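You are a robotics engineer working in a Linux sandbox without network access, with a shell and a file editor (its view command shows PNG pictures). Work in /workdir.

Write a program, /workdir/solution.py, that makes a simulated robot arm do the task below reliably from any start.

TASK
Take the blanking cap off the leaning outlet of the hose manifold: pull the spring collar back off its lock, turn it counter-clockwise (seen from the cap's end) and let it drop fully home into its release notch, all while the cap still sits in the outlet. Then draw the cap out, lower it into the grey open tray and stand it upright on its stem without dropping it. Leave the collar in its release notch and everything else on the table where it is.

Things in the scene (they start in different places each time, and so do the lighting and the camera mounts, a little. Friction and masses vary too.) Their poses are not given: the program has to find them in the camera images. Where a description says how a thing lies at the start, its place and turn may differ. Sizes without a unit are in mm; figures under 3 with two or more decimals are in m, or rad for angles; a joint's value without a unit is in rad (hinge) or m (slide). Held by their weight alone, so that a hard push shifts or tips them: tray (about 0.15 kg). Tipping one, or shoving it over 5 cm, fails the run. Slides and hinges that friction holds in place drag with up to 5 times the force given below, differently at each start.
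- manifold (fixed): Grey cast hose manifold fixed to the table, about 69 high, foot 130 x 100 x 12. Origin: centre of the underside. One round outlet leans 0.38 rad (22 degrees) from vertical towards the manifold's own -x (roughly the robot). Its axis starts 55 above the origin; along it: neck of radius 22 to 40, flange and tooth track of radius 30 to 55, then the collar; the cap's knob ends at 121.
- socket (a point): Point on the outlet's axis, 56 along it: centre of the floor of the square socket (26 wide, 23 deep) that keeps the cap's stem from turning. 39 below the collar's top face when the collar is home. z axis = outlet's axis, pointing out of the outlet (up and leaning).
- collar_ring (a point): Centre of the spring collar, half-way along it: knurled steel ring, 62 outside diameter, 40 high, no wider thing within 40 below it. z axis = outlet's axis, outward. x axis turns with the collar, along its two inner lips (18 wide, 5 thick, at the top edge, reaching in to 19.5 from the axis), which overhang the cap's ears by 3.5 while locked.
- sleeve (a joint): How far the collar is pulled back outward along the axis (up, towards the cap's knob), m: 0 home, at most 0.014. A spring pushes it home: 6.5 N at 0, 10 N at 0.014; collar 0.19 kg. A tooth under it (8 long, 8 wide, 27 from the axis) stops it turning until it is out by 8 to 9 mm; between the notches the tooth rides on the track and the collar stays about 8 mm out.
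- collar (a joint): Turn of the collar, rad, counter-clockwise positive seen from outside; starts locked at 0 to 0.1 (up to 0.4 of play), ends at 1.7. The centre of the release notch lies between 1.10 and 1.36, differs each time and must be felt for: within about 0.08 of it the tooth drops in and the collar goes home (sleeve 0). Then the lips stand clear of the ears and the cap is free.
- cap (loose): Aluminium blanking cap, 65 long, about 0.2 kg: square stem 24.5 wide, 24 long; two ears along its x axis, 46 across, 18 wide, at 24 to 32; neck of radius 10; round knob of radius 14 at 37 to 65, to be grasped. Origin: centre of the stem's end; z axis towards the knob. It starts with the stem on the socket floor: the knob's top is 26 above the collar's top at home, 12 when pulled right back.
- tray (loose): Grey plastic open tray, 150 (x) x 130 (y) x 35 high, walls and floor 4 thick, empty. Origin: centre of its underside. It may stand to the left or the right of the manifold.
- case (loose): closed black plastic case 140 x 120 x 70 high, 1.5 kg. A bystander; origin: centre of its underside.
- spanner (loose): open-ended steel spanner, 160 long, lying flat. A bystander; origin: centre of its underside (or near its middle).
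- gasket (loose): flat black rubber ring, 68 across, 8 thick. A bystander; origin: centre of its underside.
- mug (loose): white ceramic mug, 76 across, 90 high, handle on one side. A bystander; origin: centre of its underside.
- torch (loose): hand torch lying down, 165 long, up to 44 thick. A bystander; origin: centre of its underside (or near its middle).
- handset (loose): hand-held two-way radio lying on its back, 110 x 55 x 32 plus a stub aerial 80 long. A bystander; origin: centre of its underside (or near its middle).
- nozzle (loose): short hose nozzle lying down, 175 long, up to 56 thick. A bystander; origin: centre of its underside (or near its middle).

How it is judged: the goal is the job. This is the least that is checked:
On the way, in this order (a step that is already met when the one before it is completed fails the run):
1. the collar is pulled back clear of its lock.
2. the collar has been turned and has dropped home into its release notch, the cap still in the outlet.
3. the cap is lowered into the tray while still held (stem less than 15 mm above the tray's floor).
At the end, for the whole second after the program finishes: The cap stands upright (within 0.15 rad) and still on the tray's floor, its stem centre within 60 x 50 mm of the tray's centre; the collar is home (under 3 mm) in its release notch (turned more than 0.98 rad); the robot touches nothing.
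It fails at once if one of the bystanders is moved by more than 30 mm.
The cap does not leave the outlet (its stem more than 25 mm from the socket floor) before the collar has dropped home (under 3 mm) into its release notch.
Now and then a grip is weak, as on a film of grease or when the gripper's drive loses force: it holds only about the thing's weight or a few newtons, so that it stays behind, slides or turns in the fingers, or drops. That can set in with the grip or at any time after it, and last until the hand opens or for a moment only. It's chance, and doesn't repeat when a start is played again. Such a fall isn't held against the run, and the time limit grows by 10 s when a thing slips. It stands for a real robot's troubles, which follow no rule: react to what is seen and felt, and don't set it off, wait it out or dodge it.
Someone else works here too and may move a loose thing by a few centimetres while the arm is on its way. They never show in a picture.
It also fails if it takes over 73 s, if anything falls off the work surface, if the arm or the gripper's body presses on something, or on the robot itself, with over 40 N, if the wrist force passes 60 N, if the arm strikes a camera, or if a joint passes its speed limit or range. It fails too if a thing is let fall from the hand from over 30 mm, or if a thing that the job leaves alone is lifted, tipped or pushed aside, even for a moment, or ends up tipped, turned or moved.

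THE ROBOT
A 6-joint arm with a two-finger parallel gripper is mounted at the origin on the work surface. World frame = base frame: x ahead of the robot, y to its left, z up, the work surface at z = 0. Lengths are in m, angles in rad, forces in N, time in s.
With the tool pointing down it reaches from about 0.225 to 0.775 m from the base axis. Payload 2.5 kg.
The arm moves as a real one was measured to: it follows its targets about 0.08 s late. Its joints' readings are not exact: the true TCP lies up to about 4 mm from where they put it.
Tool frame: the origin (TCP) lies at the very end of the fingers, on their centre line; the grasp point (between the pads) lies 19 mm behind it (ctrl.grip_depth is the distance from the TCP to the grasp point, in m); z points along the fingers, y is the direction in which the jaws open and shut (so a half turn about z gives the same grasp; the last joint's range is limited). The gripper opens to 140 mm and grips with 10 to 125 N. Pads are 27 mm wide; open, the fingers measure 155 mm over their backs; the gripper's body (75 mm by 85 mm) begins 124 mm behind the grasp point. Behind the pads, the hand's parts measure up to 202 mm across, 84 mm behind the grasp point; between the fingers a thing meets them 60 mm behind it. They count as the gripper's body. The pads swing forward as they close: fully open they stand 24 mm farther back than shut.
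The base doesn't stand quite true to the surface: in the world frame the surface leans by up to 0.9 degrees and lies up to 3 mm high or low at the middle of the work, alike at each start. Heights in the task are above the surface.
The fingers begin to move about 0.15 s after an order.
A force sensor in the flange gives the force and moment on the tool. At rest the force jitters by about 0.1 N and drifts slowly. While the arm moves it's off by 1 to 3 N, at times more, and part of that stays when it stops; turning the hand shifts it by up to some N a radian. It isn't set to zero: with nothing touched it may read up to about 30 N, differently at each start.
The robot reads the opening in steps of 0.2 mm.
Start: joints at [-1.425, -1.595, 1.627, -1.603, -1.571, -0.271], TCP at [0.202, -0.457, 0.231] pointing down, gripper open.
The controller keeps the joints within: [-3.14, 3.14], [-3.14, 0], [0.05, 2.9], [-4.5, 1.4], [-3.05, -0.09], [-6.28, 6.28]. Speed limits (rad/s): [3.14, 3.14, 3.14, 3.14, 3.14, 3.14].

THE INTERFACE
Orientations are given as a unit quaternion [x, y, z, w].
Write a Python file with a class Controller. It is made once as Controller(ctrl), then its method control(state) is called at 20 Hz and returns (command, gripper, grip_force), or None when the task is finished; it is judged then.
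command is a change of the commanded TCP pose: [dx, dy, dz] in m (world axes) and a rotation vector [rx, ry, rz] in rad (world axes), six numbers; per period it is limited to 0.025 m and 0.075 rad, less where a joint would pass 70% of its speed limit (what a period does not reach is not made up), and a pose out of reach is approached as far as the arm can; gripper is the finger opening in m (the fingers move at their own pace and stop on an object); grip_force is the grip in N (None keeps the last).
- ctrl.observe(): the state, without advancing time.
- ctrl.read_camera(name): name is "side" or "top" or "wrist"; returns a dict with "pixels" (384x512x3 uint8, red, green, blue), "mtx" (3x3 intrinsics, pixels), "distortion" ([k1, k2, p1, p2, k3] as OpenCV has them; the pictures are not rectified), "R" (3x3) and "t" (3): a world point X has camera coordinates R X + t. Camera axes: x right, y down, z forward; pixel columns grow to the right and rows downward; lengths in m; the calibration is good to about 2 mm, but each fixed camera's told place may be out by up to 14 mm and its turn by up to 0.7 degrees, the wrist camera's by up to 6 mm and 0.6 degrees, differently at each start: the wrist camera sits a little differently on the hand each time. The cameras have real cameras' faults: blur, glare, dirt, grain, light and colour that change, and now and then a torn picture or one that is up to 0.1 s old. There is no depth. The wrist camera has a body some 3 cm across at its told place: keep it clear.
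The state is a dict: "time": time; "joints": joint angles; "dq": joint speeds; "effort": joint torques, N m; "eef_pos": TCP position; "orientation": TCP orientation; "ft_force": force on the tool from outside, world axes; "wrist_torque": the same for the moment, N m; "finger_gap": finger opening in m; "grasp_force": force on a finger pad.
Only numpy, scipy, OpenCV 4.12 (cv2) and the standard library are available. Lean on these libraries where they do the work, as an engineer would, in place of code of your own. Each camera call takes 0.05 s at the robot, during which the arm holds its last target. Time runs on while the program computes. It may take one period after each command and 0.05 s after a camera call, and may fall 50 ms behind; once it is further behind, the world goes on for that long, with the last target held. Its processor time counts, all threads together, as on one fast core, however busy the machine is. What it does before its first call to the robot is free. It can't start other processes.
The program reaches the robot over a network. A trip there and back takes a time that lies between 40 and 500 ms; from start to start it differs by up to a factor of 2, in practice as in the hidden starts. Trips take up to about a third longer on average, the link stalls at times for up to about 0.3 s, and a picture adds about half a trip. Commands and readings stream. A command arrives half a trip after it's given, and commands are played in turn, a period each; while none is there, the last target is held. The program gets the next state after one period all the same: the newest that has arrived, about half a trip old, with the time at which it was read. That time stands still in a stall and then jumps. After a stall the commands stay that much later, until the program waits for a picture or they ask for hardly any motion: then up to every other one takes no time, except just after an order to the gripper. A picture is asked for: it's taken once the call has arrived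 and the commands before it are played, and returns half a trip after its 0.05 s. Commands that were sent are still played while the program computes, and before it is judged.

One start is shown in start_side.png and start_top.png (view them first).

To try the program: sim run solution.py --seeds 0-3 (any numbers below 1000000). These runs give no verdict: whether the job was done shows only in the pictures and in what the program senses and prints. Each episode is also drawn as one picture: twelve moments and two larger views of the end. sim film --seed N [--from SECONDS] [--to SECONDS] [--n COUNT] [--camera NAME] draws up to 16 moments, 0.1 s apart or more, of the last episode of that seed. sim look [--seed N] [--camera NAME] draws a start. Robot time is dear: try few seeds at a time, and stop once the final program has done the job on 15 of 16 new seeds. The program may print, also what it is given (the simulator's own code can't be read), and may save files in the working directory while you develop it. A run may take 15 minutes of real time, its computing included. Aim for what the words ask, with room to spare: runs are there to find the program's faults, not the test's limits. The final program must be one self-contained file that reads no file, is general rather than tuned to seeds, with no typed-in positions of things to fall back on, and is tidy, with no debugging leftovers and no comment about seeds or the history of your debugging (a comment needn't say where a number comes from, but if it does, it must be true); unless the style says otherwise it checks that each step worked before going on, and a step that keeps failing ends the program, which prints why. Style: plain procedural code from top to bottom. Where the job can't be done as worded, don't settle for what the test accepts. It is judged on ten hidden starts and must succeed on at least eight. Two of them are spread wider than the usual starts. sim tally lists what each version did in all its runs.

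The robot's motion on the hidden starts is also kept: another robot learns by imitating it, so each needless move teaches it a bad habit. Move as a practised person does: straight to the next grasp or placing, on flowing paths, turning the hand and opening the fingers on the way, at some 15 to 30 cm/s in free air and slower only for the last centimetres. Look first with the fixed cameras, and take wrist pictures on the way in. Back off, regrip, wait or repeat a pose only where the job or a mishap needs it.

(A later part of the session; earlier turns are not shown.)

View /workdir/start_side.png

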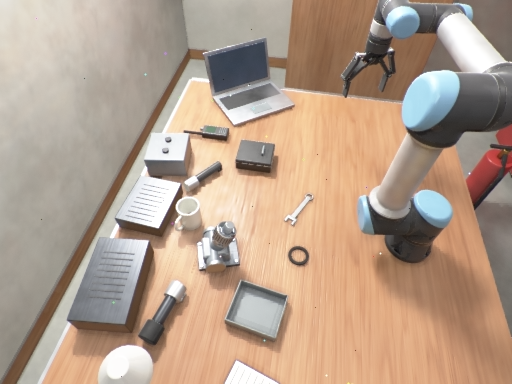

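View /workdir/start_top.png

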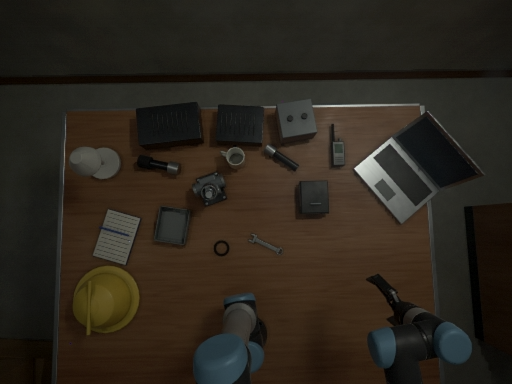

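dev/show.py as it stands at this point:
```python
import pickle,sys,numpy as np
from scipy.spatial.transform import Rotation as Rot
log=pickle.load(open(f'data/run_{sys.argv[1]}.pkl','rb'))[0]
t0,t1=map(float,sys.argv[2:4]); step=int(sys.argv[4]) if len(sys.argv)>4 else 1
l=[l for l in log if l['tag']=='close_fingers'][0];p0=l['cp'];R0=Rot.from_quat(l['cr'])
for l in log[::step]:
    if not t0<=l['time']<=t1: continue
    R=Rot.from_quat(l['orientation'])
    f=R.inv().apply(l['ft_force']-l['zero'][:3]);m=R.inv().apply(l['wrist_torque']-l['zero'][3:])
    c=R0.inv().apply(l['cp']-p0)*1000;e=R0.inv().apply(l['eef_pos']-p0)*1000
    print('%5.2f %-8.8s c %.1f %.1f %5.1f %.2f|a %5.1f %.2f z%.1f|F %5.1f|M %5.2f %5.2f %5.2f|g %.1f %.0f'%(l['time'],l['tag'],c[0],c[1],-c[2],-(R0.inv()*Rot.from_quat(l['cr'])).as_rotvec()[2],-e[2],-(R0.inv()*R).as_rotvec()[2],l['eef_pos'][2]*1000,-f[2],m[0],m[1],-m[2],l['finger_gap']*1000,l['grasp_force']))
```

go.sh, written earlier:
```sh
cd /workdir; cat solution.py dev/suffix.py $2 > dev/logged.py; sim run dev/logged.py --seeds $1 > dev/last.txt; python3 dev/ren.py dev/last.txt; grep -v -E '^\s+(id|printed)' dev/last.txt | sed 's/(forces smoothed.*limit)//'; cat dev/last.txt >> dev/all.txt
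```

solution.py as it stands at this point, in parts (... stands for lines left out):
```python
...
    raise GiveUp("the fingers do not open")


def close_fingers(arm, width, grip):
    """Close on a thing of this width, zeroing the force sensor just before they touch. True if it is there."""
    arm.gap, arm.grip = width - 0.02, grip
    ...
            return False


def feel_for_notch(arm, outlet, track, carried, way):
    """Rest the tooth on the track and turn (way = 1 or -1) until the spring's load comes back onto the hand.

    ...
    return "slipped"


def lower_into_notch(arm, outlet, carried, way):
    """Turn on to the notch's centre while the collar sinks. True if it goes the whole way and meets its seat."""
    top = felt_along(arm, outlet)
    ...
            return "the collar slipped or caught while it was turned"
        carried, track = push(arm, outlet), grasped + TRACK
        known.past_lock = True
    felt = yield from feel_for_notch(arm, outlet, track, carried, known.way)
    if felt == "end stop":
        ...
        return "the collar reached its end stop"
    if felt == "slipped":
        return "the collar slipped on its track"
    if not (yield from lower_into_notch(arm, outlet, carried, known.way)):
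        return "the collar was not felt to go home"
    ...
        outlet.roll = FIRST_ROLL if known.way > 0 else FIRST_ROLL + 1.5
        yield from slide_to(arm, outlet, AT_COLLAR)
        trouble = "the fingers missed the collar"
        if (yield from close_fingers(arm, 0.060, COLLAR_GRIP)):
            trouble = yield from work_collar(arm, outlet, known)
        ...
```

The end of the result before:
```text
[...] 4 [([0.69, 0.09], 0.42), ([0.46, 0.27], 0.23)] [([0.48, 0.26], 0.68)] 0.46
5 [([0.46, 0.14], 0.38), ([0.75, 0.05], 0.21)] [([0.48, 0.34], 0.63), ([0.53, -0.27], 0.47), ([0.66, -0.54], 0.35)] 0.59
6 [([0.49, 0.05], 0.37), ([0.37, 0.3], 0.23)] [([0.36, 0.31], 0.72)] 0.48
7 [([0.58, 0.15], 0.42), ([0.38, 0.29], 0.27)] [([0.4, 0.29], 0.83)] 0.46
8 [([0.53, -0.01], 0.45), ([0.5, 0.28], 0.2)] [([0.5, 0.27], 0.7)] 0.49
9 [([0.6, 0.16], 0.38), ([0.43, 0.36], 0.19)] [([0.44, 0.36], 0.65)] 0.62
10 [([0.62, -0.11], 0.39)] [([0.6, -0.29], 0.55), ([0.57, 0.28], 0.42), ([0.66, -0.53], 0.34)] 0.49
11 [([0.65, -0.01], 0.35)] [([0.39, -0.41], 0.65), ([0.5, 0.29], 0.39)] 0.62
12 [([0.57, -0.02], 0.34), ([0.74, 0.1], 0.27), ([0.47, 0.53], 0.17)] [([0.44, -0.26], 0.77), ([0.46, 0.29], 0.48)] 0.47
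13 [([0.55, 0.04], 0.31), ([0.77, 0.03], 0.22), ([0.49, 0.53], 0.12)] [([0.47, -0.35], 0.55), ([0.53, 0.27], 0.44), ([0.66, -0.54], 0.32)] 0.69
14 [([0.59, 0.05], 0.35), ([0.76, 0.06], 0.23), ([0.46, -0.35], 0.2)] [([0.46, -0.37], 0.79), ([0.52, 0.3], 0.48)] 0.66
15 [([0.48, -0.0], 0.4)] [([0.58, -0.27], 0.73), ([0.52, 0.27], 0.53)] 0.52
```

```bash
cd /workdir; bash dev/go.sh 0-2; python3 dev/show.py 0 3 30
```

```text
seed 0: ran (16.54 s, 0.72 s of it while the program computed)
  peaks : {'wrist_N': 14.9, 'joint_speed': 0.28}
      fit ['PADS'] [-4.   2.  -1.1] d [-4.  2. -1.] yaw -0.008 d -0.008 q 0.78
      table [([0.6, 0.1], 0.34), ([0.41, 0.35], 0.26), ([0.78, 0.06], 0.16)]
      table [([0.42, 0.35], 0.75), ([0.54, -0.29], 0.54)]
      fit ['MANIFOLD'] [597.8  86.9  -1.9] d [  1. -10.  -2.] yaw 0.322 d -0.016 q 0.36
    The collar is home in its release notch.
      fit ['TRAY'] [417.2 340.9  -5.1] d [-3. -9. -5.] yaw -0.164 d -0.032 q 0.47
    The cap stands in the tray.
seed 1: ran (17.23 s, 0.68 s of it while the program computed)
  peaks : {'wrist_N': 16.68, 'joint_speed': 0.39}
      fit ['PADS'] [-3.1 -3.5 -0.8] d [-3. -4. -1.] yaw -0.005 d -0.005 q 0.81
      table [([0.47, 0.14], 0.35), ([0.41, 0.34], 0.25), ([0.74, 0.1], 0.23)]
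      table [([0.4, 0.33], 0.81)]
      fit ['MANIFOLD'] [474.5 128.5  -3.9] d [  8. -10.  -4.] yaw 0.681 d 0.004 q 0.38
    The collar is home in its release notch.
      fit ['TRAY'] [405.4 324.   -1.9] d [  7. -10.  -2.] yaw -0.088 d -0.023 q 0.44
    The cap stands in the tray.
seed 2: ran (17.04 s, 0.52 s of it while the program computed)
  peaks : {'wrist_N': 16.67, 'joint_speed': 0.32}; upsets: ['tray was moved 19 mm at 11.6 s']
      fit ['PADS'] [-4.9  1.9  0.8] d [-5.  2.  1.] yaw 0.005 d 0.005 q 0.76
      table [([0.49, -0.11], 0.43), ([0.76, 0.06], 0.26)]
      table [([0.58, -0.28], 0.61), ([0.56, 0.26], 0.41)]
      fit ['MANIFOLD'] [ 472.8 -124.3   -5. ] d [-16. -16.  -5.] yaw -0.914 d -0.010 q 0.36
    The collar is home in its release notch.
      fit ['TRAY'] [ 581.5 -306.1   -3.2] d [  2. -26.  -3.] yaw -0.040 d -0.010 q 0.39
    The cap stands in the tray.
seed 0 drawn, picture: /workdir/pics/film_23_0.png
seed 1 drawn, picture: /workdir/pics/film_23_1.png
seed 2 drawn, picture: /workdir/pics/film_23_2.png
3 run
 3.03 find_out c -86.8 30.2 165.3 0.00|a 181.8 -0.08 z242.8|F -30.0|M  0.30 -1.01  0.12|g 89.9 0
 3.08 find_out c -74.8 25.4 160.0 0.01|a 177.1 -0.05 z242.0|F -31.2|M  0.31 -1.04  0.11|g 89.9 0
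 3.13 find_out c -62.9 20.6 154.5 0.02|a 172.2 -0.03 z241.1|F -31.6|M  0.30 -1.06  0.11|g 89.9 0
 3.18 find_out c -51.2 15.9 148.6 0.02|a 167.2 -0.01 z240.0|F -32.0|M  0.31 -1.06  0.11|g 89.9 0
 3.23 find_out c -39.6 11.2 142.4 0.02|a 162.0 0.00 z238.8|F -32.6|M  0.31 -1.05  0.12|g 89.9 0
 3.28 find_out c -28.3 6.7 135.7 0.02|a 156.6 0.01 z237.3|F -32.0|M  0.33 -1.05  0.12|g 89.9 0
 3.33 find_out c -18.0 2.5 128.8 0.02|a 150.9 0.01 z235.5|F -32.3|M  0.34 -1.03  0.11|g 89.9 0
 3.38 find_out c -9.6 -0.9 122.1 0.02|a 144.8 0.01 z233.3|F -32.0|M  0.34 -1.00  0.10|g 89.9 0
 3.43 find_out c -3.1 -3.5 115.7 0.02|a 138.3 0.02 z230.7|F -30.5|M  0.36 -0.99  0.11|g 89.9 0
 3.48 find_out c 1.6 -5.4 109.7 0.02|a 131.6 0.02 z227.5|F -32.2|M  0.38 -0.92  0.11|g 89.9 0
 3.53 find_out c 4.3 -6.5 104.4 0.02|a 124.8 0.02 z223.9|F -33.6|M  0.39 -0.92  0.11|g 89.9 0
 3.58 find_out c 5.6 -7.0 100.3 0.02|a 118.3 0.02 z219.9|F -31.9|M  0.39 -0.90  0.10|g 89.9 0
 3.63 find_out c 5.9 -7.2  97.7 0.02|a 112.1 0.02 z215.8|F -33.2|M  0.39 -0.90  0.10|g 89.9 0
 3.68 find_out c 5.9 -7.2  96.9 0.02|a 106.7 0.02 z211.8|F -32.0|M  0.40 -0.92  0.11|g 89.9 0
 3.73 settle   c 5.9 -7.2  96.9 0.02|a 102.1 0.02 z208.1|F -32.8|M  0.37 -0.94  0.11|g 89.9 0
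 3.78 settle   c 5.9 -7.2  96.9 0.02|a  98.9 0.02 z205.3|F -32.0|M  0.35 -1.00  0.12|g 89.9 0
 3.83 slide_to c 5.7 -7.0  96.1 0.02|a  97.3 0.02 z203.9|F  -0.0|M  0.00  0.00 -0.00|g 89.9 0
 3.99 slide_to c 5.2 -6.3  93.8 0.01|a  96.8 0.02 z203.6|F   0.5|M -0.01 -0.01 -0.00|g 89.9 0
 4.04 slide_to c 4.2 -5.2  90.0 0.01|a  96.8 0.02 z203.5|F   0.9|M  0.01  0.00  0.00|g 89.9 0
 4.09 slide_to c 3.1 -3.7  84.6 0.01|a  96.2 0.02 z203.0|F   1.1|M  0.03  0.03 -0.01|g 89.9 0
 4.14 slide_to c 1.8 -2.2  77.8 0.01|a  94.4 0.02 z201.2|F   1.0|M  0.02  0.03 -0.00|g 89.9 0
 4.19 slide_to c 1.0 -1.3  70.7 0.01|a  91.1 0.01 z198.1|F   1.2|M  0.03  0.04 -0.01|g 89.9 0
 4.24 slide_to c 0.6 -0.7  63.5 0.01|a  86.4 0.01 z193.5|F   1.9|M -0.01  0.01 -0.00|g 89.9 0
 4.29 slide_to c 0.3 -0.4  56.3 0.01|a  80.3 0.01 z187.6|F   0.8|M -0.04 -0.02 -0.01|g 89.9 0
 4.34 slide_to c 0.2 -0.2  49.0 0.01|a  73.4 0.01 z181.0|F  -0.1|M -0.02 -0.04  0.01|g 89.9 0
 4.39 slide_to c 0.1 -0.1  41.8 0.00|a  66.3 0.01 z174.3|F   0.3|M -0.02 -0.03  0.00|g 89.9 0
 4.44 slide_to c 0.0 -0.1  34.6 0.00|a  59.0 0.01 z167.5|F   0.3|M -0.04 -0.01 -0.00|g 89.9 0
 4.49 slide_to c 0.0 -0.0  27.3 0.00|a  51.8 0.01 z160.7|F  -0.1|M -0.02 -0.01  0.00|g 89.9 0
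 4.54 slide_to c 0.0 -0.0  20.1 0.00|a  44.6 0.00 z154.0|F  -0.4|M  0.01  0.01 -0.02|g 89.9 0
 4.59 slide_to c 0.0 -0.0  13.0 -0.00|a  37.3 0.00 z147.2|F  -0.5|M  0.01 -0.01 -0.01|g 89.9 0
 4.64 slide_to c 0.0 -0.0   7.3 -0.00|a  30.1 0.00 z140.4|F  -0.3|M  0.01 -0.03 -0.01|g 89.9 0
 4.69 slide_to c 0.0 -0.0   3.3 -0.00|a  22.9 0.00 z133.8|F   1.1|M  0.03  0.02 -0.01|g 89.9 0
 4.74 slide_to c 0.0 -0.0   0.9 -0.00|a  15.9 0.00 z127.3|F  -0.1|M -0.00 -0.01 -0.00|g 89.9 0
 4.79 slide_to c 0.0 0.0  -0.0 -0.00|a   9.8 -0.00 z121.5|F  -0.7|M  0.03 -0.01 -0.01|g 89.9 0
 4.84 close_fi c 0.0 0.0  -0.0 -0.00|a   5.2 -0.00 z117.3|F  -0.4|M -0.01  0.01 -0.01|g 89.9 0
 4.89 close_fi c 0.0 0.0  -0.0 -0.00|a   2.1 -0.00 z114.3|F  -0.7|M  0.02 -0.00 -0.01|g 89.9 0
 4.94 close_fi c 0.0 0.0  -0.0 -0.00|a   0.6 -0.00 z112.9|F  -0.3|M  0.03 -0.01 -0.00|g 89.9 0
 4.99 close_fi c 0.0 0.0  -0.0 -0.00|a   0.0 -0.00 z112.5|F  -0.1|M  0.00 -0.00  0.00|g 89.9 0
 5.04 close_fi c 0.0 0.0  -0.0 -0.00|a  -0.1 -0.00 z112.4|F   0.1|M  0.00 -0.00 -0.02|g 89.1 0
 5.09 close_fi c 0.0 0.0  -0.0 -0.00|a  -0.0 -0.00 z112.5|F  -0.2|M  0.01  0.00  0.01|g 78.1 0
 5.14 close_fi c 0.0 0.0  -0.0 -0.00|a  -0.0 -0.00 z112.5|F  -0.2|M  0.00 -0.01 -0.00|g 65.6 0
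 5.19 pull_col c -0.1 0.1   1.0 -0.00|a   0.7 0.00 z113.5|F   9.7|M -1.10 -1.20 -0.08|g 58.1 41
 5.24 pull_col c -0.1 0.2   2.0 -0.00|a   0.7 -0.00 z113.5|F   8.0|M -1.87 -0.51 -0.08|g 58.1 41
 5.29 pull_col c -0.1 0.4   3.0 -0.00|a   0.8 -0.00 z113.5|F   2.1|M -2.34  0.03 -0.08|g 58.1 41
 5.34 pull_col c -0.0 0.6   4.0 -0.00|a   1.2 -0.00 z113.8|F  -8.3|M -3.37  1.28 -0.08|g 58.1 41
 5.39 pull_col c 0.1 0.9   5.0 -0.00|a   1.9 -0.00 z114.5|F  -8.6|M -3.16  1.36 -0.08|g 58.1 41
 5.44 pull_col c 0.2 1.1   6.0 -0.00|a   2.8 -0.00 z115.3|F  -8.3|M -2.90  1.34 -0.07|g 58.1 41
 5.49 pull_col c 0.3 1.3   7.0 -0.00|a   3.7 -0.00 z116.2|F  -8.9|M -2.55  1.25 -0.08|g 58.1 41
 5.54 pull_col c 0.3 1.4   8.0 -0.00|a   4.6 -0.00 z117.0|F  -9.6|M -2.24  1.14 -0.07|g 58.1 41
 5.59 pull_col c 0.4 1.6   9.0 -0.00|a   5.6 -0.00 z117.9|F  -9.4|M -1.95  1.02 -0.07|g 58.1 41
 5.64 pull_col c 0.5 1.7  10.0 -0.00|a   6.5 -0.00 z118.8|F -10.0|M -1.70  0.92 -0.06|g 58.1 41
 5.69 pull_col c 0.5 1.8  11.0 -0.00|a   7.4 -0.00 z119.6|F -10.0|M -1.50  0.82 -0.07|g 58.1 41
 5.74 pull_col c 0.6 1.9  12.0 -0.00|a   8.3 -0.00 z120.5|F -10.1|M -1.32  0.75 -0.07|g 58.1 41
 5.79 turn_pas c 0.6 2.0  12.0 0.01|a   9.2 -0.00 z121.4|F -10.5|M -1.17  0.68 -0.07|g 58.1 41
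 5.84 turn_pas c 0.7 2.1  12.0 0.04|a  10.2 -0.00 z122.3|F -11.4|M -1.04  0.63 -0.08|g 58.1 41
 5.89 turn_pas c 0.7 2.1  12.0 0.07|a  11.1 0.00 z123.1|F -10.5|M -0.83  0.43 -0.09|g 58.1 41
 5.94 turn_pas c 0.8 2.2  12.0 0.12|a  11.4 0.01 z123.4|F -11.3|M -0.77  0.38 -0.09|g 58.1 41
 5.99 turn_pas c 0.8 2.2  12.0 0.16|a  11.5 0.03 z123.5|F -11.2|M -0.72  0.40 -0.10|g 58.1 41
 6.04 turn_pas c 0.8 2.3  12.0 0.21|a  11.5 0.06 z123.5|F -10.9|M -0.77  0.39 -0.10|g 58.1 41
 6.09 turn_pas c 0.8 2.3  12.0 0.25|a  11.5 0.10 z123.5|F -12.0|M -0.75  0.34 -0.11|g 58.1 41
 6.14 turn_pas c 0.9 2.4  12.0 0.30|a  11.4 0.15 z123.4|F -10.6|M -0.74  0.29 -0.09|g 58.1 41
 6.19 turn_pas c 0.9 2.4  12.0 0.34|a  11.4 0.19 z123.5|F -10.8|M -0.73  0.23 -0.11|g 58.1 41
 6.24 turn_pas c 0.9 2.5  12.0 0.39|a  11.4 0.23 z123.4|F -10.9|M -0.69  0.17 -0.11|g 58.1 41
 6.29 turn_pas c 1.0 2.5  12.0 0.43|a  11.4 0.28 z123.4|F -10.2|M -0.65  0.15 -0.11|g 58.1 41
 6.34 turn_pas c 1.0 2.6  11.7 0.48|a  11.3 0.32 z123.4|F -10.8|M -0.65  0.11 -0.12|g 58.1 41
 6.39 turn_pas c 1.0 2.6  11.4 0.52|a  11.4 0.37 z123.5|F -11.1|M -0.64  0.08 -0.11|g 58.1 41
 6.44 turn_pas c 1.0 2.7  11.1 0.55|a  11.3 0.41 z123.4|F -11.3|M -0.56  0.02 -0.12|g 58.1 41
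 6.49 turn_pas c 1.0 2.7  10.8 0.57|a  11.1 0.46 z123.2|F -11.1|M -0.52  0.03 -0.12|g 58.1 41
 6.54 turn_pas c 1.1 2.7  10.5 0.59|a  10.8 0.50 z123.0|F -10.4|M -0.48  0.07 -0.12|g 58.1 41
 6.59 feel_for c 1.1 2.7  10.3 0.60|a  10.6 0.53 z122.7|F -10.9|M -0.44  0.11 -0.12|g 58.1 41
 6.64 feel_for c 1.1 2.8  10.1 0.60|a  10.2 0.56 z122.4|F -10.3|M -0.39  0.12 -0.13|g 58.1 41
 6.69 feel_for c 1.1 2.8   9.9 0.61|a   9.9 0.58 z122.2|F -10.7|M -0.36  0.12 -0.13|g 58.1 41
 6.74 feel_for c 1.1 2.8   9.7 0.62|a   9.7 0.59 z122.0|F -10.3|M -0.32  0.10 -0.11|g 58.1 41
 6.79 feel_for c 1.1 2.8   9.5 0.63|a   9.5 0.60 z121.8|F  -6.9|M  0.12 -0.11 -0.14|g 58.1 42
 6.84 feel_for c 1.1 2.8   9.5 0.65|a   9.4 0.61 z121.7|F  -3.6|M  0.64 -0.29 -0.15|g 58.1 42
 6.89 feel_for c 1.0 2.7   9.4 0.67|a   9.3 0.62 z121.6|F   0.5|M  1.13 -0.43 -0.17|g 58.1 42
 6.94 feel_for c 0.9 2.7   9.4 0.69|a   9.2 0.63 z121.5|F   2.5|M  1.42 -0.51 -0.18|g 58.1 43
 6.99 feel_for c 0.8 2.6   9.4 0.71|a   9.1 0.64 z121.5|F   2.7|M  1.45 -0.48 -0.18|g 58.1 43
 7.04 feel_for c 0.8 2.5   9.5 0.73|a   9.2 0.66 z121.5|F   2.4|M  1.25 -0.39 -0.18|g 58.1 43
 7.09 feel_for c 0.7 2.5   9.4 0.75|a   9.2 0.68 z121.5|F   1.7|M  0.96 -0.30 -0.19|g 58.1 43
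 7.14 feel_for c 0.6 2.5   9.4 0.77|a   9.2 0.70 z121.5|F   1.3|M  0.62 -0.24 -0.19|g 58.1 42
 7.19 feel_for c 0.6 2.5   9.4 0.79|a   9.2 0.72 z121.5|F  -0.2|M  0.32 -0.18 -0.19|g 58.1 42
 7.24 feel_for c 0.6 2.5   9.4 0.81|a   9.3 0.74 z121.6|F  -2.1|M  0.10 -0.15 -0.18|g 58.1 42
 7.29 feel_for c 0.6 2.5   9.4 0.83|a   9.3 0.76 z121.5|F  -1.7|M -0.02 -0.13 -0.18|g 58.1 42
 7.34 feel_for c 0.6 2.5   9.3 0.85|a   9.3 0.78 z121.6|F  -1.5|M -0.08 -0.10 -0.17|g 58.1 42
 7.39 feel_for c 0.6 2.5   9.3 0.87|a   9.3 0.80 z121.6|F  -0.2|M -0.09 -0.08 -0.18|g 58.1 42
 7.44 feel_for c 0.6 2.5   9.3 0.89|a   9.2 0.82 z121.5|F  -1.1|M -0.08 -0.08 -0.17|g 58.1 42
 7.49 feel_for c 0.6 2.5   9.3 0.91|a   9.2 0.84 z121.5|F   0.3|M -0.04 -0.05 -0.19|g 58.1 42
 7.54 feel_for c 0.6 2.5   9.3 0.93|a   9.2 0.86 z121.5|F  -0.3|M -0.01 -0.02 -0.19|g 58.1 42
 7.59 feel_for c 0.6 2.5   9.2 0.95|a   9.2 0.88 z121.5|F  -0.1|M  0.02 -0.02 -0.19|g 58.1 42
 7.64 feel_for c 0.6 2.5   9.2 0.97|a   9.2 0.90 z121.5|F   0.2|M  0.01 -0.00 -0.20|g 58.1 42
 7.69 feel_for c 0.6 2.5   9.2 0.99|a   9.2 0.92 z121.5|F   0.8|M  0.01  0.00 -0.20|g 58.1 42
 7.74 feel_for c 0.6 2.5   9.2 1.01|a   9.2 0.94 z121.5|F   0.8|M  0.02  0.02 -0.21|g 58.1 42
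 7.79 feel_for c 0.6 2.5   9.2 1.03|a   9.2 0.96 z121.5|F   0.8|M  0.00  0.03 -0.19|g 58.1 42
 7.84 feel_for c 0.6 2.5   9.2 1.05|a   9.2 0.98 z121.5|F   1.4|M -0.01  0.03 -0.20|g 58.1 42
 7.89 feel_for c 0.6 2.5   9.2 1.07|a   9.2 1.00 z121.6|F   1.3|M -0.03  0.04 -0.20|g 58.1 42
 7.94 feel_for c 0.6 2.5   9.2 1.09|a   9.2 1.02 z121.6|F   1.0|M -0.06  0.05 -0.17|g 58.1 42
 7.99 feel_for c 0.6 2.5   9.2 1.11|a   9.2 1.04 z121.5|F   0.1|M -0.21  0.08 -0.16|g 58.1 42
 8.04 feel_for c 0.7 2.5   9.1 1.13|a   9.1 1.06 z121.4|F  -2.6|M -0.53  0.07 -0.13|g 58.1 42
 8.09 feel_for c 0.7 2.5   9.1 1.15|a   9.0 1.08 z121.3|F  -5.0|M -0.93  0.03 -0.12|g 58.1 42
 8.14 lower_in c 0.8 2.6   8.9 1.17|a   8.9 1.10 z121.3|F  -7.9|M -1.35 -0.03 -0.12|g 58.1 42
 8.19 lower_in c 0.9 2.6   8.7 1.19|a   8.8 1.12 z121.2|F  -9.7|M -1.61 -0.10 -0.14|g 58.1 42
 8.24 lower_in c 1.0 2.7   8.5 1.21|a   8.7 1.14 z121.0|F  -9.2|M -1.49 -0.13 -0.15|g 58.1 42
 8.29 lower_in c 1.1 2.7   8.3 1.23|a   8.4 1.16 z120.8|F  -9.9|M -1.37 -0.12 -0.14|g 58.1 42
 8.34 lower_in c 1.2 2.8   8.1 1.25|a   8.3 1.18 z120.7|F  -8.4|M -1.24 -0.13 -0.16|g 58.1 41
 8.39 lower_in c 1.3 2.8   7.4 1.26|a   8.0 1.20 z120.5|F  -9.1|M -1.08 -0.12 -0.15|g 58.1 41
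 8.44 lower_in c 1.3 2.9   6.7 1.26|a   7.8 1.22 z120.3|F  -9.3|M -0.96 -0.11 -0.14|g 58.1 41
 8.49 lower_in c 1.4 2.9   6.0 1.26|a   7.5 1.24 z120.0|F  -9.2|M -0.76 -0.08 -0.16|g 58.1 42
 8.54 lower_in c 1.4 2.9   5.3 1.26|a   7.0 1.25 z119.6|F  -9.5|M -0.63 -0.09 -0.15|g 58.1 42
 8.59 lower_in c 1.4 2.9   4.6 1.26|a   6.3 1.26 z118.9|F  -9.6|M -0.50 -0.10 -0.16|g 58.1 42
 8.64 lower_in c 1.5 2.9   3.9 1.26|a   5.6 1.26 z118.3|F  -8.9|M -0.39 -0.10 -0.15|g 58.1 42
 8.69 lower_in c 1.5 3.0   3.2 1.26|a   4.9 1.26 z117.6|F  -8.6|M -0.31 -0.09 -0.15|g 58.1 42
 8.74 lower_in c 1.5 3.0   2.5 1.26|a   4.1 1.26 z116.9|F  -8.5|M -0.24 -0.06 -0.15|g 58.1 42
 8.79 lower_in c 1.5 3.0   1.8 1.26|a   3.4 1.26 z116.2|F  -8.6|M -0.17 -0.05 -0.14|g 58.1 42
 8.84 lower_in c 1.5 3.0   1.6 1.26|a   2.7 1.26 z115.6|F  -8.2|M -0.10 -0.00 -0.15|g 58.1 42
 8.89 lower_in c 1.5 3.0   1.4 1.26|a   2.0 1.26 z115.0|F  -7.9|M -0.05  0.02 -0.16|g 58.1 42
 8.94 lower_in c 1.5 3.0   1.2 1.26|a   1.4 1.26 z114.4|F  -7.9|M -0.09 -0.01 -0.14|g 58.1 42
 8.99 lower_in c 1.5 2.9   1.0 1.26|a   1.0 1.26 z114.1|F  -1.5|M  0.53  0.23 -0.15|g 58.1 42
 9.04 open_fin c 1.5 2.9   1.0 1.26|a   1.0 1.26 z114.0|F   3.7|M  1.43  0.60 -0.14|g 58.1 43
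 9.09 open_fin c 1.5 2.9   1.0 1.26|a   0.9 1.26 z114.0|F   7.8|M  2.02  0.82 -0.14|g 58.1 43
 9.14 open_fin c 1.5 2.9   1.0 1.26|a   0.8 1.26 z113.9|F  10.4|M  2.39  0.98 -0.14|g 58.1 43
 9.19 open_fin c 1.5 2.9   1.0 1.26|a   0.8 1.26 z113.9|F  10.4|M  2.42  1.02 -0.14|g 58.1 43
 9.24 open_fin c 1.5 2.9   1.0 1.26|a   0.8 1.26 z113.9|F  -2.4|M  1.52  0.59 -0.11|g 59.0 21
 9.29 slide_to c 1.5 2.9   1.7 1.26|a   0.9 1.26 z114.1|F  -0.0|M  0.00  0.00 -0.00|g 70.1 0
 9.34 slide_to c 1.5 2.9   3.9 1.26|a   1.0 1.26 z114.4|F  -0.0|M -0.01  0.04 -0.01|g 75.8 0
 9.39 slide_to c 1.5 2.9   7.7 1.26|a   1.0 1.26 z114.4|F  -0.1|M  0.01  0.03  0.01|g 76.0 0
 9.44 slide_to c 1.5 2.9  12.9 1.26|a   1.7 1.26 z114.9|F  -0.1|M -0.00  0.05  0.01|g 76.0 0
 9.49 slide_to c 1.5 2.9  19.5 1.26|a   3.4 1.26 z116.5|F  -1.3|M -0.01  0.03  0.00|g 76.0 0
 9.54 slide_to c 1.5 2.9  26.1 1.26|a   6.5 1.26 z119.4|F  -2.4|M -0.01  0.03  0.00|g 76.0 0
 9.59 slide_to c 1.5 2.9  31.3 1.26|a  11.1 1.26 z123.6|F  -1.1|M  0.00  0.04  0.00|g 76.0 0
 9.64 slide_to c 1.5 2.9  35.0 1.26|a  17.0 1.26 z129.1|F  -0.8|M -0.00  0.03 -0.00|g 76.0 0
 9.69 slide_to c 1.5 2.9  37.2 1.26|a  23.4 1.26 z135.1|F  -0.7|M -0.02  0.02  0.00|g 76.0 0
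 9.74 slide_to c 1.5 2.9  38.0 1.26|a  29.0 1.26 z140.4|F  -0.0|M -0.03  0.04 -0.00|g 76.0 0
 9.79 close_fi c 1.5 2.9  38.0 1.26|a  33.4 1.26 z144.5|F   0.3|M -0.00  0.04 -0.01|g 76.0 0
 9.84 close_fi c 1.5 2.9  38.0 1.26|a  36.2 1.26 z147.1|F   0.7|M -0.02  0.05 -0.01|g 76.0 0
 9.89 close_fi c 1.5 2.9  38.0 1.26|a  37.6 1.26 z148.4|F   0.4|M -0.01  0.04 -0.01|g 76.0 0
 9.94 close_fi c 1.5 2.9  38.0 1.26|a  38.0 1.26 z148.8|F  -0.2|M -0.01  0.04 -0.00|g 76.0 0
 9.99 close_fi c 1.5 2.9  38.0 1.26|a  38.1 1.26 z148.8|F  -0.1|M -0.00  0.03  0.00|g 75.0 0
10.04 close_fi c 1.5 2.9  38.0 1.26|a  38.1 1.26 z148.8|F  -0.2|M -0.01  0.04  0.01|g 64.0 0
10.09 close_fi c 1.5 2.9  38.0 1.26|a  38.0 1.26 z148.7|F  -0.1|M -0.01  0.03 -0.00|g 51.5 0
10.14 close_fi c 1.5 2.9  38.0 1.26|a  38.1 1.26 z148.8|F  -0.1|M -0.01  0.03  0.00|g 39.0 0
10.19 close_fi c 1.5 2.9  38.0 1.26|a  38.0 1.26 z148.7|F   2.3|M -0.99  0.21  0.00|g 26.9 13
10.24 draw_cap c 1.5 2.9  38.5 1.26|a  38.1 1.26 z148.9|F   1.8|M  0.11  0.03  0.00|g 26.4 23
10.29 draw_cap c 1.5 2.9  39.5 1.26|a  38.1 1.26 z148.9|F   1.6|M  0.10  0.02 -0.01|g 26.4 23
10.34 draw_cap c 1.5 2.9  41.0 1.26|a  38.2 1.26 z148.9|F  -0.3|M  0.12 -0.02 -0.01|g 26.4 23
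10.39 draw_cap c 1.4 2.9  43.0 1.26|a  38.4 1.26 z148.9|F  -3.5|M  0.37  0.03  0.01|g 26.4 23
10.44 draw_cap c 1.4 2.9  45.0 1.26|a  39.0 1.26 z149.5|F  -3.0|M  0.34  0.03 -0.01|g 26.4 23
10.49 draw_cap c 1.4 2.9  47.0 1.26|a  40.3 1.26 z150.7|F  -3.3|M  0.33  0.03  0.00|g 26.4 23
10.54 draw_cap c 1.4 2.9  49.0 1.26|a  42.0 1.26 z152.3|F  -2.8|M  0.34  0.02  0.00|g 26.4 23
10.59 draw_cap c 1.4 2.9  51.0 1.26|a  44.0 1.26 z154.1|F  -2.6|M  0.31  0.02 -0.01|g 26.4 23
10.64 draw_cap c 1.3 2.9  53.0 1.26|a  46.0 1.26 z156.0|F  -2.9|M  0.31  0.01  0.00|g 26.4 23
10.69 draw_cap c 1.3 2.9  55.0 1.26|a  48.0 1.26 z157.8|F  -2.5|M  0.31  0.01 -0.01|g 26.4 23
10.74 draw_cap c 1.3 2.9  57.0 1.26|a  50.0 1.26 z159.7|F  -2.5|M  0.32  0.03 -0.01|g 26.4 23
10.79 draw_cap c 1.3 2.9  59.5 1.26|a  52.0 1.26 z161.5|F  -2.1|M  0.32  0.03 -0.00|g 26.4 23
10.84 draw_cap c 1.2 2.8  62.5 1.26|a  54.0 1.26 z163.4|F  -2.9|M  0.33  0.03 -0.00|g 26.4 23
10.89 draw_cap c 1.2 2.8  66.0 1.26|a  56.1 1.26 z165.2|F  -2.9|M  0.31  0.02 -0.01|g 26.4 23
10.94 draw_cap c 1.2 2.8  70.0 1.26|a  58.4 1.26 z167.4|F  -3.9|M  0.33  0.04 -0.01|g 26.4 23
10.99 draw_cap c 1.2 2.8  74.5 1.26|a  61.2 1.26 z170.0|F  -3.9|M  0.31  0.02 -0.01|g 26.4 23
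11.04 draw_cap c 1.2 2.8  79.5 1.26|a  64.5 1.26 z173.1|F  -3.1|M  0.34  0.02  0.00|g 26.4 23
11.09 draw_cap c 1.1 2.8  84.5 1.26|a  68.3 1.26 z176.6|F  -3.4|M  0.34  0.03 -0.01|g 26.4 23
11.14 draw_cap c 1.1 2.8  89.5 1.26|a  72.6 1.26 z180.6|F  -2.4|M  0.34  0.02 -0.01|g 26.4 23
11.19 do_job   c 1.3 2.1  95.3 1.26|a  77.4 1.26 z185.0|F  -3.4|M  0.31  0.03 -0.01|g 26.4 23
11.24 do_job   c 2.2 -1.1 102.0 1.26|a  82.3 1.26 z189.6|F  -3.2|M  0.34  0.01  0.01|g 26.4 23
11.29 do_job   c 3.9 -7.3 108.6 1.26|a  87.4 1.26 z194.4|F  -3.0|M  0.34 -0.04  0.00|g 26.4 23
11.34 do_job   c 6.5 -16.5 114.1 1.26|a  93.0 1.26 z199.4|F  -3.8|M  0.33 -0.17 -0.02|g 26.4 23
11.39 do_job   c 9.6 -28.1 118.3 1.26|a  99.2 1.26 z205.2|F  -3.2|M  0.30 -0.32  0.00|g 26.4 23
11.44 do_job   c 13.1 -41.2 121.3 1.26|a 105.6 1.26 z211.0|F  -3.8|M  0.31 -0.34 -0.01|g 26.4 23
11.49 do_job   c 16.7 -54.5 123.2 1.26|a 111.4 1.26 z216.1|F  -4.0|M  0.32 -0.28 -0.00|g 26.4 23
11.54 do_job   c 20.2 -67.9 124.2 1.26|a 116.1 1.26 z220.2|F  -3.3|M  0.31 -0.20  0.00|g 26.4 23
11.59 do_job   c 23.7 -81.3 124.5 1.26|a 119.6 1.26 z223.0|F  -1.1|M  0.35 -0.06  0.00|g 26.4 23
11.64 do_job   c 27.1 -94.8 124.3 1.26|a 121.9 1.26 z224.7|F   0.4|M  0.31 -0.01  0.00|g 26.4 23
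11.69 do_job   c 30.5 -108.3 123.7 1.26|a 123.3 1.26 z225.6|F  -0.2|M  0.24 -0.00 -0.00|g 26.4 23
11.74 do_job   c 33.8 -121.7 122.6 1.26|a 124.0 1.26 z225.7|F  -1.7|M  0.20 -0.01  0.02|g 26.4 23
11.79 do_job   c 37.1 -135.1 121.2 1.26|a 124.1 1.26 z225.3|F  -1.4|M  0.10  0.02  0.00|g 26.4 23
11.84 do_job   c 40.3 -148.5 119.4 1.26|a 123.7 1.26 z224.4|F  -1.0|M  0.02 -0.02  0.01|g 26.4 23
11.89 do_job   c 43.5 -161.9 117.3 1.26|a 122.8 1.26 z223.0|F  -2.8|M -0.10  0.00  0.02|g 26.4 23
11.94 do_job   c 46.5 -175.3 114.8 1.25|a 121.5 1.26 z221.3|F  -2.2|M -0.19 -0.02  0.01|g 26.4 23
11.99 do_job   c 49.4 -188.5 112.0 1.25|a 119.9 1.26 z219.2|F  -1.8|M -0.30  0.00  0.01|g 26.4 23
12.04 do_job   c 52.3 -201.8 108.8 1.25|a 117.9 1.26 z216.7|F  -1.8|M -0.42  0.01  0.03|g 26.4 23
12.09 do_job   c 54.9 -214.9 105.2 1.25|a 115.5 1.25 z213.9|F  -1.9|M -0.53 -0.02  0.01|g 26.4 23
12.14 do_job   c 57.5 -228.0 101.1 1.25|a 112.8 1.25 z210.8|F  -1.9|M -0.63 -0.03  0.03|g 26.4 23
12.19 do_job   c 59.8 -240.9  96.6 1.25|a 109.7 1.25 z207.2|F  -0.6|M -0.75 -0.02  0.03|g 26.4 23
12.24 do_job   c 61.8 -253.7  91.5 1.25|a 106.3 1.25 z203.3|F  -1.0|M -0.83  0.00  0.03|g 26.4 23
12.29 do_job   c 63.5 -266.2  85.6 1.25|a 102.4 1.25 z198.9|F  -1.3|M -0.93 -0.00  0.02|g 26.4 23
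12.34 do_job   c 64.6 -277.4  79.3 1.24|a  98.0 1.25 z194.1|F   0.0|M -0.99  0.00  0.03|g 26.4 23
12.39 do_job   c 65.0 -286.6  72.9 1.24|a  93.0 1.25 z188.6|F  -1.7|M -1.06  0.00  0.04|g 26.4 23
12.44 do_job   c 64.8 -293.7  66.6 1.24|a  87.4 1.25 z182.4|F   0.6|M -1.12  0.10  0.03|g 26.4 23
12.49 do_job   c 64.0 -298.6  60.7 1.24|a  81.3 1.25 z175.7|F  -0.6|M -1.15  0.16  0.04|g 26.4 23
12.54 do_job   c 62.8 -301.6  55.6 1.24|a  75.0 1.24 z168.7|F  -0.0|M -1.11  0.20  0.04|g 26.4 23
12.59 do_job   c 61.7 -303.0  51.7 1.24|a  68.8 1.25 z161.9|F  -0.8|M -1.11  0.24  0.03|g 26.4 23
12.64 do_job   c 60.9 -303.6  49.4 1.24|a  62.8 1.25 z155.4|F  -0.4|M -1.10  0.22  0.03|g 26.4 23
12.69 do_job   c 60.6 -303.7  48.5 1.24|a  57.5 1.25 z149.7|F  -1.3|M -1.09  0.18  0.03|g 26.4 23
12.74 settle   c 60.6 -303.7  48.5 1.24|a  53.3 1.25 z145.1|F  -0.7|M -1.08  0.12  0.03|g 26.4 23
12.79 set_down c 60.0 -303.6  47.8 1.24|a  50.4 1.24 z141.9|F  -0.0|M  0.00  0.00 -0.00|g 26.4 23
13.01 set_down c 58.5 -303.4  45.8 1.24|a  48.3 1.24 z139.8|F   1.7|M  0.02 -0.07  0.02|g 26.4 23
13.06 set_down c 56.0 -303.1  42.3 1.24|a  48.2 1.24 z139.7|F   1.9|M -0.01 -0.06  0.00|g 26.4 23
13.11 set_down c 52.8 -302.8  37.2 1.24|a  47.7 1.24 z139.1|F   2.2|M  0.00 -0.02  0.01|g 26.4 23
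13.16 set_down c 48.9 -302.8  30.6 1.24|a  46.1 1.24 z137.2|F   2.9|M -0.02 -0.01 -0.00|g 26.4 23
13.21 set_down c 44.6 -303.2  22.3 1.24|a  43.1 1.24 z133.8|F   2.6|M -0.00 -0.04  0.00|g 26.4 23
13.26 set_down c 40.3 -303.8  13.4 1.24|a  38.7 1.24 z128.7|F   2.3|M  0.05 -0.06  0.01|g 26.4 23
13.31 set_down c 36.3 -304.6   4.3 1.24|a  32.6 1.24 z121.8|F   2.2|M  0.05 -0.06  0.02|g 26.4 23
13.36 set_down c 32.9 -305.5  -3.9 1.24|a  25.0 1.24 z113.3|F   1.9|M  0.05 -0.08  0.01|g 26.4 23
13.41 set_down c 30.2 -306.3 -10.6 1.24|a  16.5 1.24 z103.8|F   1.5|M  0.07 -0.06 -0.01|g 26.4 23
13.46 set_down c 28.3 -307.0 -15.7 1.24|a   7.7 1.24 z94.1|F   2.3|M  0.07 -0.09  0.01|g 26.4 23
13.51 set_down c 26.9 -307.4 -19.3 1.24|a  -0.7 1.24 z85.0|F   0.4|M  0.05 -0.08  0.00|g 26.4 23
13.56 set_down c 25.9 -307.8 -22.1 1.24|a  -7.9 1.24 z77.1|F  -0.0|M  0.06 -0.09  0.01|g 26.4 23
13.61 set_down c 24.8 -308.2 -24.8 1.24|a -13.6 1.24 z70.9|F  -0.1|M  0.05 -0.07 -0.00|g 26.4 23
13.66 set_down c 24.0 -308.5 -27.1 1.24|a -17.8 1.24 z66.3|F   0.5|M  0.04 -0.06  0.01|g 26.4 23
13.71 set_down c 23.3 -308.8 -28.9 1.24|a -21.0 1.24 z62.9|F   0.9|M  0.02 -0.08  0.00|g 26.4 23
13.76 set_down c 22.8 -309.0 -30.3 1.24|a -23.9 1.24 z59.8|F   0.9|M  0.01 -0.06  0.00|g 26.4 23
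13.81 set_down c 22.4 -309.1 -31.4 1.24|a -26.2 1.24 z57.3|F   1.6|M  0.05 -0.05  0.01|g 26.4 23
13.86 set_down c 22.0 -309.2 -32.3 1.24|a -28.2 1.24 z55.2|F   1.6|M  0.03 -0.04 -0.00|g 26.4 23
13.91 set_down c 21.7 -309.3 -33.1 1.24|a -29.8 1.24 z53.4|F   1.7|M  0.05 -0.05 -0.00|g 26.4 23
13.96 set_down c 21.5 -309.4 -33.7 1.24|a -31.0 1.24 z52.1|F   2.1|M  0.05 -0.05  0.01|g 26.4 23
14.01 set_down c 21.3 -309.5 -34.1 1.24|a -32.1 1.24 z51.0|F   1.7|M  0.04 -0.07  0.00|g 26.4 23
14.06 set_down c 21.2 -309.5 -34.5 1.24|a -32.9 1.24 z50.1|F   1.5|M  0.03 -0.04  0.00|g 26.4 23
14.11 set_down c 21.7 -309.4 -33.3 1.24|a -33.3 1.24 z49.8|F  14.4|M  1.02 -0.11 -0.00|g 26.4 24
14.16 open_fin c 21.7 -309.4 -33.3 1.24|a -33.5 1.24 z49.7|F  19.1|M  1.41 -0.16 -0.00|g 26.4 24
14.21 open_fin c 21.7 -309.4 -33.3 1.24|a -33.5 1.24 z49.7|F  16.3|M  1.11 -0.14 -0.00|g 26.4 24
14.26 open_fin c 21.7 -309.4 -33.3 1.24|a -33.3 1.24 z49.9|F   4.0|M -0.26 -0.06  0.01|g 26.4 23
14.31 open_fin c 21.7 -309.4 -33.3 1.24|a -33.2 1.24 z49.9|F   4.1|M -0.20 -0.04  0.01|g 26.4 23
14.36 open_fin c 21.7 -309.4 -33.3 1.24|a -33.2 1.24 z49.9|F   2.4|M -0.10 -0.08  0.01|g 27.4 10
14.41 do_job   c 21.9 -309.3 -32.5 1.24|a -33.3 1.24 z49.8|F   4.0|M  0.05 -0.06  0.01|g 38.4 0
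14.46 do_job   c 22.8 -308.9 -30.2 1.24|a -33.3 1.24 z49.8|F   4.0|M  0.05 -0.06  0.01|g 50.9 0
14.51 do_job   c 24.3 -308.4 -26.4 1.24|a -33.2 1.24 z49.9|F   4.1|M  0.04 -0.07  0.01|g 59.5 0
14.56 do_job   c 26.3 -307.7 -21.0 1.24|a -32.5 1.24 z50.6|F   3.0|M  0.06 -0.07  0.02|g 60.0 0
14.61 do_job   c 28.9 -306.7 -14.1 1.24|a -30.7 1.24 z52.5|F   2.7|M  0.03 -0.08  0.01|g 60.0 0
14.66 do_job   c 32.0 -305.6  -5.6 1.24|a -27.5 1.24 z55.9|F   1.9|M  0.02 -0.06  0.00|g 60.0 0
14.71 do_job   c 35.7 -304.3   4.0 1.24|a -22.7 1.24 z61.1|F   2.4|M  0.04 -0.05  0.00|g 60.0 0
14.76 do_job   c 38.8 -303.1  12.5 1.24|a -16.4 1.24 z67.9|F   2.3|M  0.01 -0.07  0.01|g 60.0 0
14.81 do_job   c 41.4 -302.1  19.4 1.24|a  -8.5 1.24 z76.4|F   3.9|M  0.03 -0.06  0.02|g 60.0 0
14.86 do_job   c 43.4 -301.4  24.8 1.24|a   0.3 1.24 z85.9|F   2.5|M  0.02 -0.07  0.01|g 60.0 0
14.91 do_job   c 44.9 -300.9  28.6 1.24|a   8.9 1.24 z95.3|F   2.8|M  0.02 -0.08  0.00|g 60.0 0
14.96 do_job   c 45.8 -300.6  30.9 1.24|a  16.4 1.24 z103.4|F   4.8|M  0.02 -0.05  0.01|g 60.0 0
15.01 do_job   c 46.0 -300.5  31.7 1.24|a  22.4 1.24 z109.9|F   3.8|M  0.02 -0.07  0.01|g 60.0 0
15.06 settle   c 46.0 -300.5  31.7 1.24|a  26.9 1.24 z114.7|F   4.7|M  0.03 -0.08  0.02|g 60.0 0
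```

View /workdir/pics/film_23_2.png

```bash
cd /workdir; cat > dev/sumr.py <<'E'
import pickle,sys,numpy as np,cv2
from scipy.spatial.transform import Rotation as Rot
ims=[]
for s in map(int,sys.argv[1:]):
    log,pics,fits,ce=pickle.load(open(f'data/run_{s}.pkl','rb'))
    W=[p for n,p,i in pics if n=='wrist']
    ims.append(np.hstack([cv2.putText(np.ascontiguousarray(p['pixels'][60:330,150:420,::-1]),str(s),(5,20),0,.6,(0,255,0),2) for p in (W[1],W[-2],W[-1])]))
    T=lambda t:[l for l in log if l['tag']==t]
    try:
        c=T('close_fingers')[0];R0=Rot.from_quat(c['cr']);rel=lambda l:R0.inv().apply(l['eef_pos']-c['cp'])*[1000,1000,-1000]
        ro=lambda l:-(R0.inv()*Rot.from_quat(l['orientation'])).as_rotvec()[2]
        f=T('feel_for_notch');lo=T('lower_into_notch');sd=T('set_down')
        print(s,'track %.1f'%rel(f[len(f)//2])[2],'home %.1f'%rel(lo[-1])[2],'roll %.2f'%ro(lo[-1]),'lat',np.round(rel(lo[-1])[:2],1),'maxMz %.2f'%max(abs(Rot.from_quat(l['orientation']).inv().apply(l['wrist_torque']-l['zero'][3:])[2]) for l in lo),
          'touch z %.1f'%(sd[-1]['eef_pos'][2]*1000),'tray z %.1f man z %.1f'%(fits[-1][3][0][2]*1000,fits[1][3][0][2]*1000),np.round(sd[-1]['eef_pos'][:2],2),'ticks',len(f),len(lo),len(sd))
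    except Exception as e: print(s,repr(e))
if len(ims)%2: ims.append(ims[0]*0)
cv2.imwrite('dev/m.png',np.vstack([np.hstack(ims[k:k+2]) for k in range(0,len(ims),2)]))
E
python3 dev/sumr.py 0 1 2
```

View /workdir/dev/m.png

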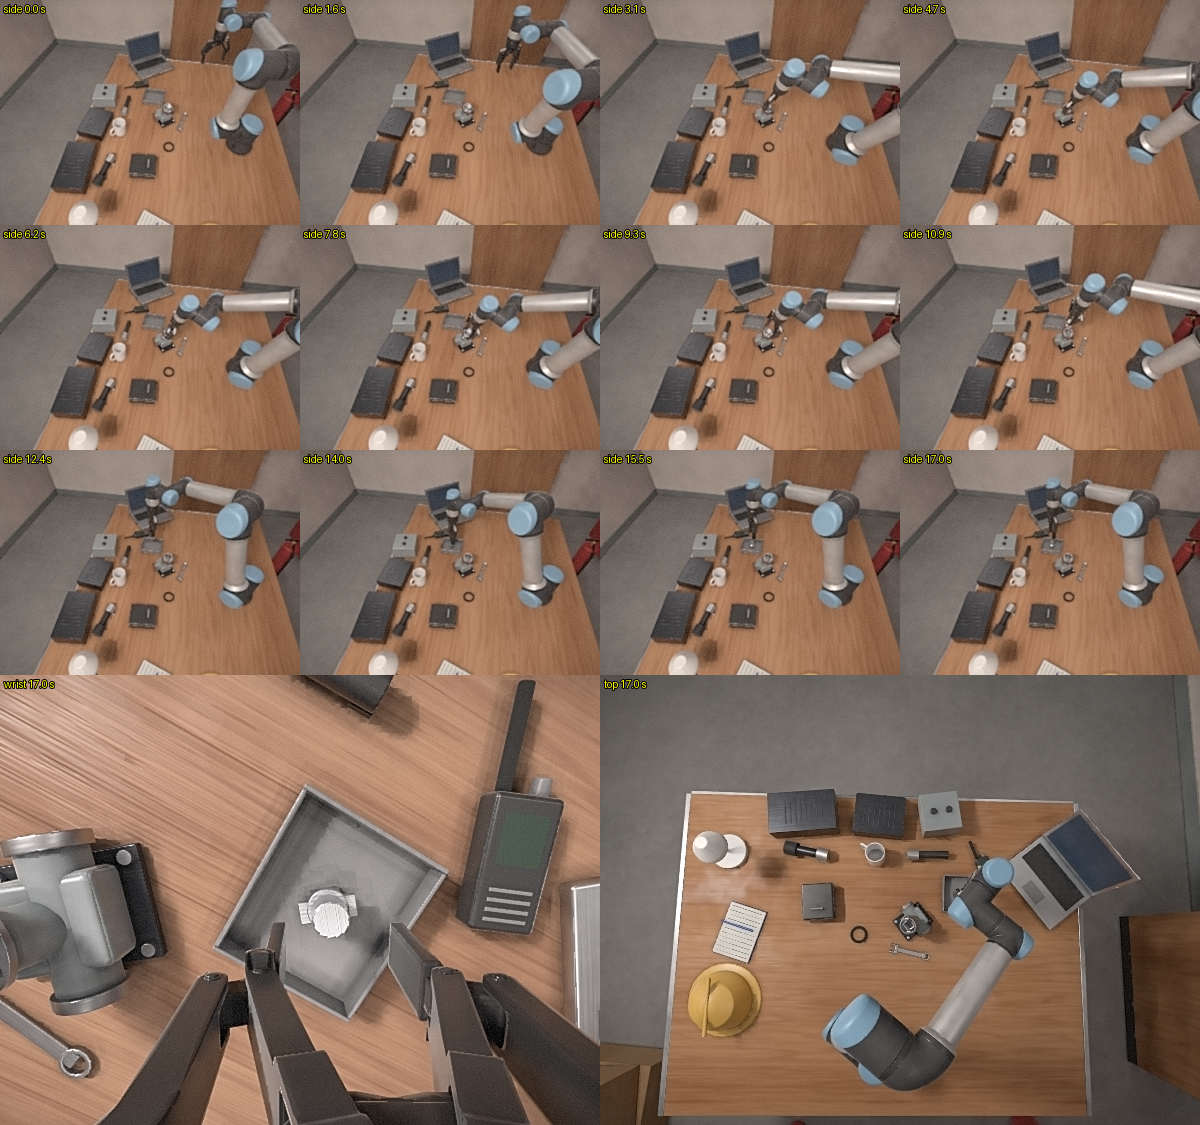

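```text
0 track 9.3 home 1.0 roll 1.26 lat [0.8 2.4] maxMz 0.16 touch z 49.8 tray z -5.1 man z -1.9 [0.42 0.34] ticks 31 18 24
1 track 8.6 home 0.5 roll 1.13 lat [0.8 1.9] maxMz 0.15 touch z 46.9 tray z -1.9 man z -3.9 [0.41 0.32] ticks 27 19 40
2 track 8.6 home 0.4 roll 1.04 lat [0.9 1.2] maxMz 0.05 touch z 43.4 tray z -3.2 man z -5.0 [ 0.58 -0.31] ticks 23 23 48
```

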